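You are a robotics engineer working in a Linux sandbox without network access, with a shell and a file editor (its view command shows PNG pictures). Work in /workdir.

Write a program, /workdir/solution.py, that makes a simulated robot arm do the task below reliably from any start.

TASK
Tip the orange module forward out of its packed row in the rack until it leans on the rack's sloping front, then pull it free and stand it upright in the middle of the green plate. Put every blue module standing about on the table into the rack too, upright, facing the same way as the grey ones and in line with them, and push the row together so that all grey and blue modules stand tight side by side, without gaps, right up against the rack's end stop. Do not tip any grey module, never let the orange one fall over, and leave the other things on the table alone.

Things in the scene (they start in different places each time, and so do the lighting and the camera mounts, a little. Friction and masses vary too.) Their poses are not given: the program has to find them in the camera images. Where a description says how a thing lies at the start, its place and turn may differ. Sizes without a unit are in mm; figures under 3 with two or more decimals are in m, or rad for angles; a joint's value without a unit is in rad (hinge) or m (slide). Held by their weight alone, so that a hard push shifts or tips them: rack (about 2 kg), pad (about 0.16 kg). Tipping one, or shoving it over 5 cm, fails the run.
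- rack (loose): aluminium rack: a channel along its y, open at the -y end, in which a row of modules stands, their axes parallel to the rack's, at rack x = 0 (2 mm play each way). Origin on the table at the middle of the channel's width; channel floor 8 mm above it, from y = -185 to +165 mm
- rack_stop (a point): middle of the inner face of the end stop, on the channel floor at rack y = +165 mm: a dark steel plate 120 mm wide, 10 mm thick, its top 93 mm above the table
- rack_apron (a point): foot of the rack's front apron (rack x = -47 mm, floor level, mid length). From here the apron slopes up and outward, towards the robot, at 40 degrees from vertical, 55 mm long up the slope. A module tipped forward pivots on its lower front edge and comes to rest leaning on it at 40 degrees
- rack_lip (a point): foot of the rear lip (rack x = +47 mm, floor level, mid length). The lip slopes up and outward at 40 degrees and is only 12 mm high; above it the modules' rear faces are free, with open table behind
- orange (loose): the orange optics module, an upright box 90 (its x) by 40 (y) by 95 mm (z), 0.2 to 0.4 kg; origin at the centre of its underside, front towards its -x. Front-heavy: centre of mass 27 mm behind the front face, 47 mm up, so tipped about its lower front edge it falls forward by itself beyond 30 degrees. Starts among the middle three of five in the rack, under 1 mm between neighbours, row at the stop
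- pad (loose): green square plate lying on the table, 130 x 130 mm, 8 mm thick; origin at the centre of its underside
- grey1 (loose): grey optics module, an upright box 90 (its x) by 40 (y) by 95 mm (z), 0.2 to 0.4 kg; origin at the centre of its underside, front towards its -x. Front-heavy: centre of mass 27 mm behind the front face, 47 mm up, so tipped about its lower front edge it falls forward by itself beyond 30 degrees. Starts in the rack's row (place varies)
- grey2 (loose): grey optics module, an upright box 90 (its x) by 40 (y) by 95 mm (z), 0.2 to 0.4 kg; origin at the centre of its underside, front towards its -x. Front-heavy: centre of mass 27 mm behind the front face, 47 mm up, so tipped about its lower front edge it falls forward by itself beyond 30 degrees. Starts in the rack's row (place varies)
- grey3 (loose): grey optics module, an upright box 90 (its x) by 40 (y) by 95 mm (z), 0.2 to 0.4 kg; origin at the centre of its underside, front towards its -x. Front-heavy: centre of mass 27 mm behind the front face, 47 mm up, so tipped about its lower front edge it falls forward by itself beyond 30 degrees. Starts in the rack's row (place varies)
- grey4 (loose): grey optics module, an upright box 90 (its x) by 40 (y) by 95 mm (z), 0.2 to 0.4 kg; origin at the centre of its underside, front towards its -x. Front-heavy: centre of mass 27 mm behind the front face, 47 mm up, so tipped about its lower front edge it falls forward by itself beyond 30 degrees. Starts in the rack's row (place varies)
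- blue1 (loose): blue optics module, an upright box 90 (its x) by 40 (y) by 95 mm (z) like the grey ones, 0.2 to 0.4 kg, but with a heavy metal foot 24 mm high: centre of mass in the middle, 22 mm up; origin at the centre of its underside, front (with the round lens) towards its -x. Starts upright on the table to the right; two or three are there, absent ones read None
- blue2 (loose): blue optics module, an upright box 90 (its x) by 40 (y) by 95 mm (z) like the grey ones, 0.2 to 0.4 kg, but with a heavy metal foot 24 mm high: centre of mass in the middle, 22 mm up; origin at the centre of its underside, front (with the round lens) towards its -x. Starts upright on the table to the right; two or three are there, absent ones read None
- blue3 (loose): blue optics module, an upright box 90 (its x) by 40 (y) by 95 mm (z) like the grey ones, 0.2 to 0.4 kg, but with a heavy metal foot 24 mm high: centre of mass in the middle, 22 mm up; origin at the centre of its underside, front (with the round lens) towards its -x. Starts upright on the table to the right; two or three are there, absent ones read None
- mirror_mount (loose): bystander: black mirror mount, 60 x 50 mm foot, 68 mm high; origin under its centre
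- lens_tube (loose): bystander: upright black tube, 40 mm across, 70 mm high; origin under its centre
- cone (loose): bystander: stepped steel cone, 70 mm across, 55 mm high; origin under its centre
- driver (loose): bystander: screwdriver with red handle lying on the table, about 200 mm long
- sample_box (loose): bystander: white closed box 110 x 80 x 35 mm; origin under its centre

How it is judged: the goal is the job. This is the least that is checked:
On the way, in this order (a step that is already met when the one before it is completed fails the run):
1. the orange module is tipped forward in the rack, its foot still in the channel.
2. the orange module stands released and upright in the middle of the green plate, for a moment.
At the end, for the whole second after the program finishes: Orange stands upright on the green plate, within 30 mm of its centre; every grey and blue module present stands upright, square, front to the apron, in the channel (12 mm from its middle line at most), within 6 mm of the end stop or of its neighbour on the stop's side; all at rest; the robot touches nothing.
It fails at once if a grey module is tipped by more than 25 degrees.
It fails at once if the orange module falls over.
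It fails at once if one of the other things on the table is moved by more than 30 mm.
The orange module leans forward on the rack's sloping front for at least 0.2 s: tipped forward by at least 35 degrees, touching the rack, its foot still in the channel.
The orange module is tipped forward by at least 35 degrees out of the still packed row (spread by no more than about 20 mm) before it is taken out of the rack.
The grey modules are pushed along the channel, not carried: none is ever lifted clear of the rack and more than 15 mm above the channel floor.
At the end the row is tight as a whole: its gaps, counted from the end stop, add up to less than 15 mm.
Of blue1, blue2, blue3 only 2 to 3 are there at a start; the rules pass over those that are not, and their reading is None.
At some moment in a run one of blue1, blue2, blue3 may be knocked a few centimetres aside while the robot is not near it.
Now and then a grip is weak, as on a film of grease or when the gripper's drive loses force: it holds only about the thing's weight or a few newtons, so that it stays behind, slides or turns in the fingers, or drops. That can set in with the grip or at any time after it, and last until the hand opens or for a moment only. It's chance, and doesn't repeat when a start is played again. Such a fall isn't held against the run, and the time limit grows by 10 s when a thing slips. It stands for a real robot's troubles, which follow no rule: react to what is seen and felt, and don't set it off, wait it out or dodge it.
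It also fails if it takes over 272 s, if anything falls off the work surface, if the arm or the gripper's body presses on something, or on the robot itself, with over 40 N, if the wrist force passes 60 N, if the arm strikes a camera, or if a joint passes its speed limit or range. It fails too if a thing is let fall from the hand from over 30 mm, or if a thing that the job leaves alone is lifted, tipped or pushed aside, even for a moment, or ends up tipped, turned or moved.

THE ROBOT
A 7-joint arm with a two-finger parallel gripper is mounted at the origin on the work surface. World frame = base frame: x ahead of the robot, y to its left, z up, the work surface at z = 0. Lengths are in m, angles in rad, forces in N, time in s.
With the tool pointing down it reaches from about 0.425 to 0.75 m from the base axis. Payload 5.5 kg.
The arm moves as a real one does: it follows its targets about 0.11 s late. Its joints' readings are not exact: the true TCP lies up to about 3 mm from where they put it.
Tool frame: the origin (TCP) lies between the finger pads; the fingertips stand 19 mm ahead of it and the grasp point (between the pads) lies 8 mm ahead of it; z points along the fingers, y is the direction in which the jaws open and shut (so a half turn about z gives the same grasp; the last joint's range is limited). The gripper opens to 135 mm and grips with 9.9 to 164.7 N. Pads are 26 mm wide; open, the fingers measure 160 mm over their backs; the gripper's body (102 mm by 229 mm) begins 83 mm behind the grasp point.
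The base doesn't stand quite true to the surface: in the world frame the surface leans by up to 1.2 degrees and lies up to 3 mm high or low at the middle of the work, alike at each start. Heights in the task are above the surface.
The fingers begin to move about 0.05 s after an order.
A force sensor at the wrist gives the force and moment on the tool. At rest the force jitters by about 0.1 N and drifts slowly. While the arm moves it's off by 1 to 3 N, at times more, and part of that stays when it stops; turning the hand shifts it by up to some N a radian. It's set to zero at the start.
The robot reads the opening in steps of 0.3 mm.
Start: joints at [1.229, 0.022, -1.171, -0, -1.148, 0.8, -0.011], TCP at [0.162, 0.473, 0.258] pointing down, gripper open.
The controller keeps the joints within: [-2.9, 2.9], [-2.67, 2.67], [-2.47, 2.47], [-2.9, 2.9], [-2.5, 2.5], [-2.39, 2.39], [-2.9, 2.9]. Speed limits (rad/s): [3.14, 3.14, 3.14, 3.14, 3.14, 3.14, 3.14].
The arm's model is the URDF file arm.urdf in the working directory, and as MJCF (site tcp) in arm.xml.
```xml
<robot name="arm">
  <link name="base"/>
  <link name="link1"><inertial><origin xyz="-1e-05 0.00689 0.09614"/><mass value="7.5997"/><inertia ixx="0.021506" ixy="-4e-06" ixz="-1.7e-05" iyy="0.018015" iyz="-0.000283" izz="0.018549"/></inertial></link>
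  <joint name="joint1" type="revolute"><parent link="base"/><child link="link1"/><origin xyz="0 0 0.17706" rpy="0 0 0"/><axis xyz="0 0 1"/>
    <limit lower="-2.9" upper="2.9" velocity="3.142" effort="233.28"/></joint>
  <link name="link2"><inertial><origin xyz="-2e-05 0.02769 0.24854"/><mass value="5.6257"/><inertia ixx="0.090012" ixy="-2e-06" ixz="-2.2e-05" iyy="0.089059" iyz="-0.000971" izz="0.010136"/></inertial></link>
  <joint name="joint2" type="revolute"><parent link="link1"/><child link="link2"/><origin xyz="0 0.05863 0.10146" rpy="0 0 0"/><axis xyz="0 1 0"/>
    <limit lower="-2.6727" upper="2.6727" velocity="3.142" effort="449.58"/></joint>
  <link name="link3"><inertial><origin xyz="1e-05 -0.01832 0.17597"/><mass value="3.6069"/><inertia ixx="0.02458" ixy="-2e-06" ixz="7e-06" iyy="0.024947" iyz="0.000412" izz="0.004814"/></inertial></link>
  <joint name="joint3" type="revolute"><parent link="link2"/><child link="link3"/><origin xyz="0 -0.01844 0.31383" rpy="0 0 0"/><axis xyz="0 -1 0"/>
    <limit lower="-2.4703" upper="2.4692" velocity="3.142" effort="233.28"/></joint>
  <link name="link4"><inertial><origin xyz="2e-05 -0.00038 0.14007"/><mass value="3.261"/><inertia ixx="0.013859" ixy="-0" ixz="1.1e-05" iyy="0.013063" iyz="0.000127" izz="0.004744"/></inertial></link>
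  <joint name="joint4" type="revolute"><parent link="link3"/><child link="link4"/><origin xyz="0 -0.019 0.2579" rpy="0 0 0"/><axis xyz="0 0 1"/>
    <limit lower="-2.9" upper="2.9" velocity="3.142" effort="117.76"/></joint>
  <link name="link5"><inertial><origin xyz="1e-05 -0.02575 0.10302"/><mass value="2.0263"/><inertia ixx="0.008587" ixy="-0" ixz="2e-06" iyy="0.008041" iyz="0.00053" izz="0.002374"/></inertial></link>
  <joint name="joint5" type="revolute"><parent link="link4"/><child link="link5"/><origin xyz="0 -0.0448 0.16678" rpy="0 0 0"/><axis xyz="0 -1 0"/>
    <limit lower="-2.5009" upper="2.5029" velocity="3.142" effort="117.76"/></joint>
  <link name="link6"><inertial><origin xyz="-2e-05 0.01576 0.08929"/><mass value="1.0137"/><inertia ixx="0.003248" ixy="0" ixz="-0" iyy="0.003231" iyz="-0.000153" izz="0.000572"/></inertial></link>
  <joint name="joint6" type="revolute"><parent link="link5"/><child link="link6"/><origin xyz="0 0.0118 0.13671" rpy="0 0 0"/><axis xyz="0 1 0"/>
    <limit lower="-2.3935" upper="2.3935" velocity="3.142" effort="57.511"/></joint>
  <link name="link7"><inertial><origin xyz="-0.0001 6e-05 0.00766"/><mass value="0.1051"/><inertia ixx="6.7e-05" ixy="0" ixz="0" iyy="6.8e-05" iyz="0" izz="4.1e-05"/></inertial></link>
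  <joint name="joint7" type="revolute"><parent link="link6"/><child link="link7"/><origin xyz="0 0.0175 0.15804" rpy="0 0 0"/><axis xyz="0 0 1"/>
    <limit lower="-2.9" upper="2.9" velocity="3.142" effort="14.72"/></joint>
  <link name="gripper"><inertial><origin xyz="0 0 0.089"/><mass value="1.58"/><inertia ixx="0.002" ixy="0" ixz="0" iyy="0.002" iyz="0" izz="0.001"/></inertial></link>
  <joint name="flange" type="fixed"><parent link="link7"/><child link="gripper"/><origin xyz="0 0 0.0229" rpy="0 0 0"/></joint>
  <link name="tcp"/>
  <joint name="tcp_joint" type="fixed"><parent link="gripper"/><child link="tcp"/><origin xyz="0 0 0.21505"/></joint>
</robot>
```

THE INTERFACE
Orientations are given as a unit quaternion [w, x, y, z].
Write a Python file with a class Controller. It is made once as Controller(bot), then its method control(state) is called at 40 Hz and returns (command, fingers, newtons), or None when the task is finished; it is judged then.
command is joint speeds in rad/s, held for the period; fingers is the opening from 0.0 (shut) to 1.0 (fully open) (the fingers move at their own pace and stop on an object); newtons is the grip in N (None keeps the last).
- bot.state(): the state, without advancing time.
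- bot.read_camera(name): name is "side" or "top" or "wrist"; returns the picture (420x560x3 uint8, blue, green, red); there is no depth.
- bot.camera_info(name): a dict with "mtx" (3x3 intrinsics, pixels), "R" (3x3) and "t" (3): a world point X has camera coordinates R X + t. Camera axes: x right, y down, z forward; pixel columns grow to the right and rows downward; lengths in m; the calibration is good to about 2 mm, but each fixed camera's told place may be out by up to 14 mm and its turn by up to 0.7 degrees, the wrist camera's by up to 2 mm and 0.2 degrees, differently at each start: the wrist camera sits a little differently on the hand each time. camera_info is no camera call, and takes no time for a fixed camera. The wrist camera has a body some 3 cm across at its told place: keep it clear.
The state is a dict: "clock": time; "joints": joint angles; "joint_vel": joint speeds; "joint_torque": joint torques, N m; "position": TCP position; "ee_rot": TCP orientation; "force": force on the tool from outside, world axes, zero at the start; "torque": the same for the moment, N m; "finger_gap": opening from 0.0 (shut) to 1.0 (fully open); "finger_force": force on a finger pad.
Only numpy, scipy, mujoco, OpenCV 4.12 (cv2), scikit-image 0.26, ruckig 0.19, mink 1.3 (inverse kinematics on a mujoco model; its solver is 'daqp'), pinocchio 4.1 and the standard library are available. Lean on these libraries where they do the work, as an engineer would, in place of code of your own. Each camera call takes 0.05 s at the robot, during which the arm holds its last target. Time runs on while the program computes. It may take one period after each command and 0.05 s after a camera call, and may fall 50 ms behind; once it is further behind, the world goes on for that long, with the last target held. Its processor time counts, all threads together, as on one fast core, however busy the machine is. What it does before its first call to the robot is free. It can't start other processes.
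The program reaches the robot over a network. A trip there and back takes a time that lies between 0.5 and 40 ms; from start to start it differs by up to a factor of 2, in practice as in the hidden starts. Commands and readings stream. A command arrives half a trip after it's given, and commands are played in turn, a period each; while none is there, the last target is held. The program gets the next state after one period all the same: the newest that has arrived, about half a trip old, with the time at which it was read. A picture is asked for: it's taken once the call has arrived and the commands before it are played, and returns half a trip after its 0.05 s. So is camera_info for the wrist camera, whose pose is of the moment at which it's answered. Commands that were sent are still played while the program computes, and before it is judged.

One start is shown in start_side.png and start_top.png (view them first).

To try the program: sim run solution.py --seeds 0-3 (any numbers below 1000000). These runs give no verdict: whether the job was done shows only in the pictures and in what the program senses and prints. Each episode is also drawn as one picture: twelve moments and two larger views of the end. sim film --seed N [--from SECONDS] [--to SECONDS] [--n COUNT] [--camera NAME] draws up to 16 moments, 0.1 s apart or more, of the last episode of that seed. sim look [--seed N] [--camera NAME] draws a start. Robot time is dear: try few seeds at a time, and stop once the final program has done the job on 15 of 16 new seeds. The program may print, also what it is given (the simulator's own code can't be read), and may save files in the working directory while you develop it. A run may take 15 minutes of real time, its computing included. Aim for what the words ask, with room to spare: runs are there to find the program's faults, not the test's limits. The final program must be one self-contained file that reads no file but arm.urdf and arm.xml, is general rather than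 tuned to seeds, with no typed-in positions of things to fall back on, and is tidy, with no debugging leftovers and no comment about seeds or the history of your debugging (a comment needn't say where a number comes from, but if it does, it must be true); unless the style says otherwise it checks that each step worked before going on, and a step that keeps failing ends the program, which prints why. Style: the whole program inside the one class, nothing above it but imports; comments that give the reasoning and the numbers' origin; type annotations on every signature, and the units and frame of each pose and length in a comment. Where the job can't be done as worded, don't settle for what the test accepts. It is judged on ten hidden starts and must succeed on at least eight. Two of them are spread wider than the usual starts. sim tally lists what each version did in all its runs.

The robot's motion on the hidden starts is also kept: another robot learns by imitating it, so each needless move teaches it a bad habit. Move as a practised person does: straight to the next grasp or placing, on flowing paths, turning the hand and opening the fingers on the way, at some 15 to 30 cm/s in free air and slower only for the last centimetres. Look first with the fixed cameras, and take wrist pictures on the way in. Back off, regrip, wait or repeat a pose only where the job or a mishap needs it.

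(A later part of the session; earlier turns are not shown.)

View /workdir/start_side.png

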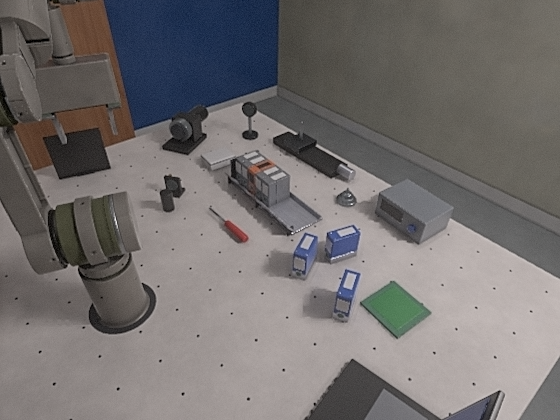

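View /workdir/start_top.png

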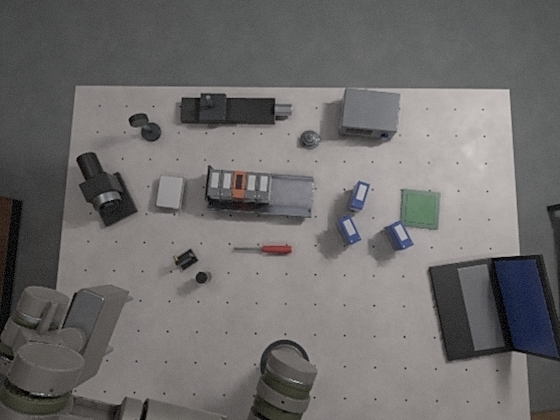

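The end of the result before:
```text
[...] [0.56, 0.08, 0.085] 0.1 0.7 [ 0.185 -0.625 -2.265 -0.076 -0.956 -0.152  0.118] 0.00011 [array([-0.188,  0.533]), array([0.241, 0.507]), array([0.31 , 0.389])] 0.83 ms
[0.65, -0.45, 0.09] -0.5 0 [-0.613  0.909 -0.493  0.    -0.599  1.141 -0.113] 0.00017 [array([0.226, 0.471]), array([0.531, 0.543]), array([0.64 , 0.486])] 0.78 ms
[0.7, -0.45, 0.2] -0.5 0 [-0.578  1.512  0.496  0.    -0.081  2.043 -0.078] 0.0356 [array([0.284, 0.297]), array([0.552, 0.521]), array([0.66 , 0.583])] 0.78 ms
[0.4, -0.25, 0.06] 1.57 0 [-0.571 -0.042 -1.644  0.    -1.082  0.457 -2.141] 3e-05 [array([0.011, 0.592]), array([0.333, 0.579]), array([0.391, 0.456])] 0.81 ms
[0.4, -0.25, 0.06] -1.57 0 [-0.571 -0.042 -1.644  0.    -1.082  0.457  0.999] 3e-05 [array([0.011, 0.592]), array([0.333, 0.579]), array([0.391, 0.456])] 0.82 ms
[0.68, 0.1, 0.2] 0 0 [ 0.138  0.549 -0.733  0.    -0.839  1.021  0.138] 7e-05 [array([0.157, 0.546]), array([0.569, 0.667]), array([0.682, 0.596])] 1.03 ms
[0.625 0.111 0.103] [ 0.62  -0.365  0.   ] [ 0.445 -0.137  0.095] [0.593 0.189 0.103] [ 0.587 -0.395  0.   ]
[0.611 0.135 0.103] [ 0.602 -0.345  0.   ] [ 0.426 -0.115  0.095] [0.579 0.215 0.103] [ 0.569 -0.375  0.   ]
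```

```bash
cd /workdir; cat > dev/probe1.py <<'E'
import numpy as np, cv2, pickle, os, time, mujoco, mink, ruckig
from scipy.spatial.transform import Rotation
class Controller:
    DT=0.025
    def __init__(s, bot):
        s.bot=bot
        s.m=mujoco.MjModel.from_xml_path('arm.xml'); s.cfg=mink.Configuration(s.m)
        s.ft=mink.FrameTask('tcp','site',1.0,0.5)
        s.pt=mink.PostureTask(s.m,np.array([0,1,3,3,1,1,0])*2e-3)
        s.st=bot.state(); s.q=s.st['joints'].copy(); s.pt.set_target(s.q); s.cfg.update(s.q)
        T=s.cfg.get_transform_frame_to_world('tcp','site'); R=T.rotation().as_matrix()
        s.goal=np.r_[T.translation(),np.arctan2(-R[0,1],R[1,1]),0]; s.moves=[]; s.f=1.0
        s.log=[]; s.pics=[]; s.gen=s.job(); s.pose=s.goal.copy()
    def add(s,target,v=0.28):
        d=np.array(target,float)-s.goal; L=max(np.linalg.norm(d[:3]),0.2*np.linalg.norm(d[3:]),1e-4)
        i=ruckig.InputParameter(1); i.current_position=[0]; i.target_position=[1]
        i.max_velocity=[v/L]; i.max_acceleration=[0.8/L]; i.max_jerk=[5/L]
        tr=ruckig.Trajectory(1); ruckig.Ruckig(1).calculate(i,tr)
        s.moves.append([0.0,d,tr]); s.goal=s.goal+d
    def go(s,target,v=0.28,lead=0):
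        s.add(target,v); mv=s.moves[-1]
        while mv[0]<mv[2].duration-lead: yield
    def wait(s,t):
        for _ in range(round(t/s.DT)): yield
    def pic(s,tag,name='wrist',info=True):
        a=s.bot.state(); im=s.bot.read_camera(name); b=s.bot.state(); i=s.bot.camera_info(name) if info else None; c=s.bot.state()
        s.pics.append(dict(tag=tag,name=name,im=im,info=i,pre=s.st,a=a,b=b,c=c,n=len(s.log))); return im,i
    def touch(s,x,y):
        yield from s.go([x,y,.15,0,0],lead=.2); yield from s.go([x,y,.032,0,0]); yield from s.wait(.3)
        f0=s.st['force'].copy(); s.add([x,y,0,0,0],.008)
        while s.moves and s.st['force'][2]-f0[2]<2: yield
        print('touch',s.st['position'],s.pose[2],s.st['force']-f0)
        s.goal=s.pose.copy(); s.moves=[]
        yield from s.wait(.4); print(' rest',s.st['position'],s.pose[2],s.st['force']-f0)
        yield from s.go([x,y,.15,0,0],lead=.2)
    def job(s):
        s.pic('t0','top'); s.pic('s0','side'); s.pic('w0')
        yield from s.go([.62,.11,.22,0,0],lead=.5); s.pic('mov1',info=False)
        yield from s.wait(.2); s.pic('mov2',info=False)
        yield from s.wait(.8); s.pic('rack')
        s.f=0
        yield from s.go([.66,.11,.15,0,0]); yield from s.wait(.6); s.pic('rack_low'); s.pic('s1','side')
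        s.f=.85
        yield from s.go([.6,-.05,.2,0,0]); yield from s.wait(.4); s.pic('rack_end')
        yield from s.go([.6,-.05,.2,1.57,0]); yield from s.wait(.4); s.pic('rack_end90'); s.pic('s2','side')
        yield from s.go([.445,-.137,.18,1.4,0]); yield from s.wait(.4); s.pic('blue90')
        yield from s.go([.445,-.137,.18,-1.57,0]); yield from s.wait(.4); s.pic('blue-90')
        yield from s.go([.6,-.05,.2,-1.57,0]); yield from s.wait(.4); s.pic('rack_end-90')
        yield from s.go([.62,-.33,.2,-.4,0]); yield from s.wait(.4); s.pic('pad')
        yield from s.go([.5,-.25,.22,0,0]); yield from s.wait(.4); s.pic('blues')
        s.f=0
        yield from s.touch(.36,-.22)
        yield from s.touch(.53,-.47)
        yield from s.touch(.73,.05)
        yield from s.touch(.48,.19)
    def control(s,st):
        s.st=st
        try: next(s.gen)
        except StopIteration:
            pickle.dump((s.log,s.pics),open('/workdir/data/p1.pkl','wb')); return None
        for mv in s.moves: mv[0]+=s.DT
        s.moves=[mv for mv in s.moves if mv[0]<mv[2].duration]
        p=s.goal.copy()
        for t,d,tr in s.moves: p-=d*(1-tr.at_time(t)[0][0])
        s.pose=p
        R=Rotation.from_euler('ZY',[p[3],np.pi-p[4]]).as_matrix()
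        s.ft.set_target(mink.SE3.from_rotation_and_translation(mink.SO3.from_matrix(R),p[:3]))
        for _ in range(2): s.cfg.integrate_inplace(mink.solve_ik(s.cfg,[s.ft,s.pt],1,'daqp',damping=1e-4),1)
        v=np.clip((s.cfg.q-s.q)/s.DT,-2.5,2.5); s.q=s.q+v*s.DT
        s.log.append((st,s.q.copy(),p))
        return v,s.f,20
E
sim run dev/probe1.py --seeds 0; python -c "
import pickle,cv2,numpy as np
l,p=pickle.load(open('data/p1.pkl','rb'))
for x in p: print(x['tag'],x['pre']['clock'],x['a']['clock'],x['b']['clock'],x['c']['clock'])
w=[x['im'] for x in p if x['tag'] not in('t0','s0','w0','mov2')]
cv2.imwrite('dev/a.png',np.vstack([np.hstack(w[i:i+3]) for i in range(0,12,3)]))"
```

View /workdir/dev/a.png

```text
seed 0: ran (44.88 s)
  peaks (forces smoothed over 0.04 s; joint_speed as a share of its limit): {'wrist_N': 27.98, 'joint_speed': 0.5}
  printed:
    touch [ 0.36039321 -0.22002561  0.0159914 ] 0.014520000000000031 [-1.13914496  0.51603406  9.59254528]
     rest [ 0.36037772 -0.22002006  0.01591936] 0.014520000000000031 [-3.2049922   2.21248579 27.39245283]
    touch [ 0.53042804 -0.47026506  0.01260002] 0.010920000000000044 [-1.16083388  1.22044999  8.80695619]
     rest [ 0.53043923 -0.47024523  0.0125479 ] 0.010920000000000044 [-1.97193327  1.90450448 16.93328844]
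    touch [0.73059751 0.0499586  0.01753719] 0.01572000000000003 [-0.24455178 -0.164837    4.03755338]
     rest [0.73058996 0.04996086 0.01746619] 0.01572000000000003 [-2.47832333 -0.2848316  14.87092308]
    touch [0.48048157 0.19060368 0.02020881] 0.01852000000000002 [-1.69013141 -1.28773608 10.46503221]
     rest [0.4804806  0.1905939  0.02014288] 0.01852000000000002 [-2.26729897 -1.20827409 23.82842406]
seed 0 drawn, picture: /workdir/pics/film_3_0.png
1 run
t0 0.0 0.0 0.0667 0.0667
s0 0.0 0.0667 0.1333 0.1333
w0 0.0 0.1333 0.2083 0.2333
mov1 2.3333 2.3333 2.4083 2.4083
mov2 2.6083 2.6083 2.6833 2.6833
rack 3.4833 3.4833 3.5583 3.5833
rack_low 5.0083 5.0083 5.0917 5.1083
s1 5.0083 5.1083 5.1833 5.1833
rack_end 6.7333 6.7333 6.8167 6.8333
rack_end90 8.8833 8.8833 8.9583 8.9833
s2 8.8833 8.9833 9.05 9.05
blue90 10.6 10.6 10.675 10.7
blue-90 13.75 13.75 13.825 13.85
rack_end-90 15.4 15.4 15.475 15.5
pad 17.425 17.425 17.5083 17.525
blues 18.975 18.975 19.05 19.075
```

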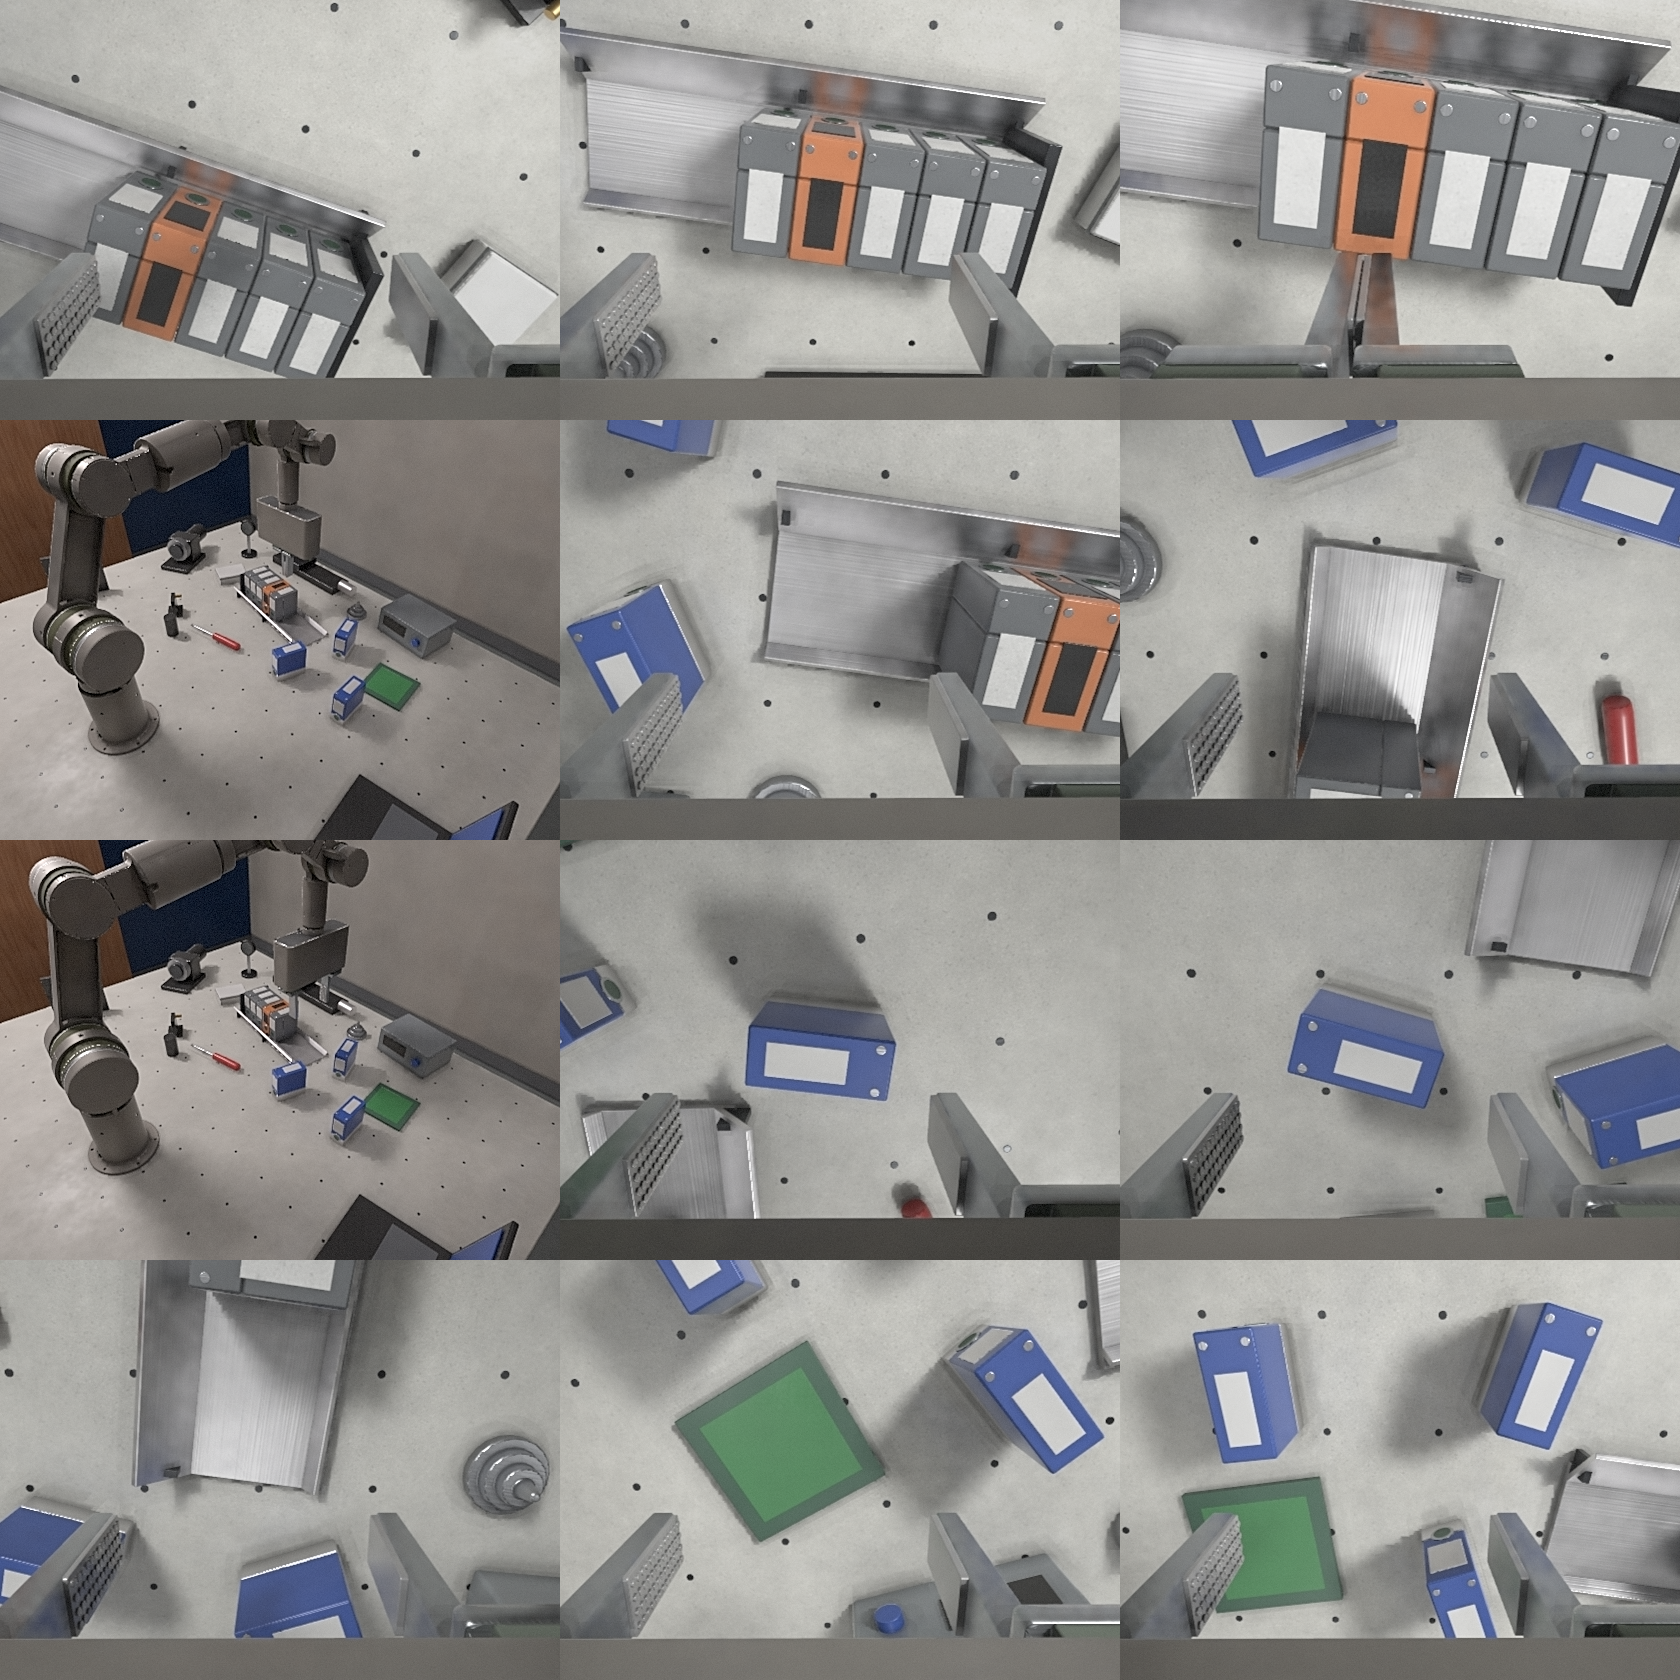

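```bash
cd /workdir; cat > dev/an1.py <<'E'
import pickle,cv2,numpy as np
from scipy.spatial.transform import Rotation as Ro
np.set_printoptions(precision=4,suppress=True,linewidth=160)
l,p=pickle.load(open('data/p1.pkl','rb'))
for x in p:
    if x['name']!='wrist' or x['info'] is None: continue
    s=x['c'];Rt=Ro.from_quat(s['ee_rot'],scalar_first=True).as_matrix();i=x['info'];c=-i['R'].T@i['t']
    print(x['tag'],Rt.T@(c-s['position']),Ro.from_matrix(Rt.T@i['R'].T).as_rotvec(), (s['position']-l[max(x['n']-1,0)][2][:3])*1e3)
t=np.array([a[0]['clock'] for a in l]);F=np.array([a[0]['force'] for a in l]);P=np.array([a[0]['position'] for a in l]);C=np.array([a[2] for a in l]);M=np.array([a[0]['torque'] for a in l]);G=np.array([a[0]['finger_gap'] for a in l]);FF=np.array([a[0]['finger_force'] for a in l])
try:
    import matplotlib; matplotlib.use('Agg'); import matplotlib.pyplot as plt
    f,a=plt.subplots(5,1,figsize=(16,12),sharex=True)
    a[0].plot(t,F);a[0].set_ylim(-5,8);a[1].plot(t,P);a[1].plot(t,C,':');a[2].plot(t,M);a[3].plot(t,G);a[3].plot(t,FF/20);a[4].plot(t[1:],np.linalg.norm(np.diff(P,axis=0),axis=1)/np.diff(t))
    plt.tight_layout();plt.savefig('dev/a.png')
except Exception as e: print(e)
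k=np.argmax(F[:,2]>5)
for j in range(k-5,k+22): print(t[j],P[j,2]*1e3,C[j,2]*1e3,F[j])
d={x['tag']:x for x in p}
cv2.imwrite('dev/b.png',np.vstack([cv2.resize(d['rack']['im'][:300],None,fx=3,fy=3,interpolation=cv2.INTER_CUBIC),cv2.resize(d['blues']['im'][30:230],None,fx=3,fy=3,interpolation=cv2.INTER_CUBIC)]))
E
python dev/an1.py
```

View /workdir/dev/a.png

View /workdir/dev/b.png

```text
w0 [ 0.098   0.0142 -0.1747] [-0.249  -0.2466  1.5562] [-0.0183 -0.0227 -0.0116]
rack [ 0.098   0.0142 -0.1747] [-0.249  -0.2466  1.5561] [0.6977 0.2303 1.2812]
rack_low [ 0.098   0.0142 -0.1747] [-0.249  -0.2466  1.5562] [0.0482 0.0166 0.4513]
rack_end [ 0.098   0.0142 -0.1747] [-0.249  -0.2465  1.5562] [-0.1796  0.0923 -0.1517]
rack_end90 [ 0.098   0.0142 -0.1747] [-0.249  -0.2466  1.5562] [-0.2523  0.0892 -0.1803]
blue90 [ 0.098   0.0143 -0.1747] [-0.2489 -0.2466  1.5561] [ 0.2196 -0.0405  0.9541]
blue-90 [ 0.098   0.0142 -0.1746] [-0.2489 -0.2466  1.5561] [ 0.3958 -0.1017  0.534 ]
rack_end-90 [ 0.098   0.0142 -0.1747] [-0.2491 -0.2465  1.5562] [ 0.7196 -0.2196 -0.5667]
pad [ 0.098   0.0142 -0.1747] [-0.249  -0.2466  1.5561] [0.2137 0.3493 0.7239]
blues [ 0.098   0.0142 -0.1746] [-0.249  -0.2465  1.5562] [ 0.0649 -0.3564  2.0185]
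No module named 'matplotlib'
23.325 16.953075975701523 15.32000000000003 [ 0.5666 -0.4236 -0.0152]
23.35 16.754643708110386 15.12000000000003 [ 0.8213 -0.4167 -0.0109]
23.375 16.555304826499473 14.92000000000003 [ 0.6577 -0.4114 -0.0538]
23.4 16.350548774247354 14.72000000000003 [ 0.6784 -0.5977  0.1603]
23.425 16.162525246388334 14.520000000000032 [ 0.8382 -0.5408  0.1926]
23.45 15.991403852844034 14.520000000000032 [ 0.1711 -0.374   9.8852]
23.475 15.970040590476367 14.520000000000032 [-0.8507  0.3297 14.5446]
23.5 15.958380558797145 14.520000000000032 [-0.6984  0.6565 17.7836]
23.525 15.951144650263117 14.520000000000032 [-0.747   0.6613 20.866 ]
23.55 15.94225475709022 14.520000000000032 [-0.6132  0.5893 22.72  ]
23.575 15.944712078085452 14.520000000000032 [-0.62    0.5676 23.6067]
23.6 15.940041887766737 14.520000000000032 [-0.5419  0.6599 24.3428]
23.625 15.93586683893884 14.520000000000032 [-0.9538  0.7186 24.9276]
23.65 15.932985149491968 14.520000000000032 [-3.0243  1.7327 27.1165]
23.675 15.938766995529416 14.520000000000032 [-1.797   0.9537 26.0344]
23.7 15.921232517753388 14.520000000000032 [-2.1461  1.3927 26.9497]
23.725 15.931263621309693 14.520000000000032 [-1.9524  1.2257 26.8024]
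23.75 15.92210437649455 14.520000000000032 [-2.2527  1.4318 27.0522]
23.775 15.926534249429855 14.520000000000032 [-1.8925  1.3425 27.3583]
23.8 15.91853354466231 14.520000000000032 [-1.8967  1.2814 27.5353]
23.825 15.918243659003808 14.520000000000032 [-1.7483  1.3641 27.785 ]
23.85 15.919358202011722 14.533020833333381 [-1.8947  1.3225 27.6851]
23.875 15.919796287735274 14.624166666666715 [-1.8772  1.2944 28.4236]
23.9 15.928755694490297 14.871562500000046 [-1.8252  1.3685 28.0251]
23.925 15.917824279915557 15.353333333333358 [-1.8217  1.154  27.9437]
23.95 15.914908797038763 16.14760416666669 [-1.6477  1.2128 27.8415]
23.975 15.926457284015823 17.332500000000028 [-1.6731  0.9579 27.5862]
```

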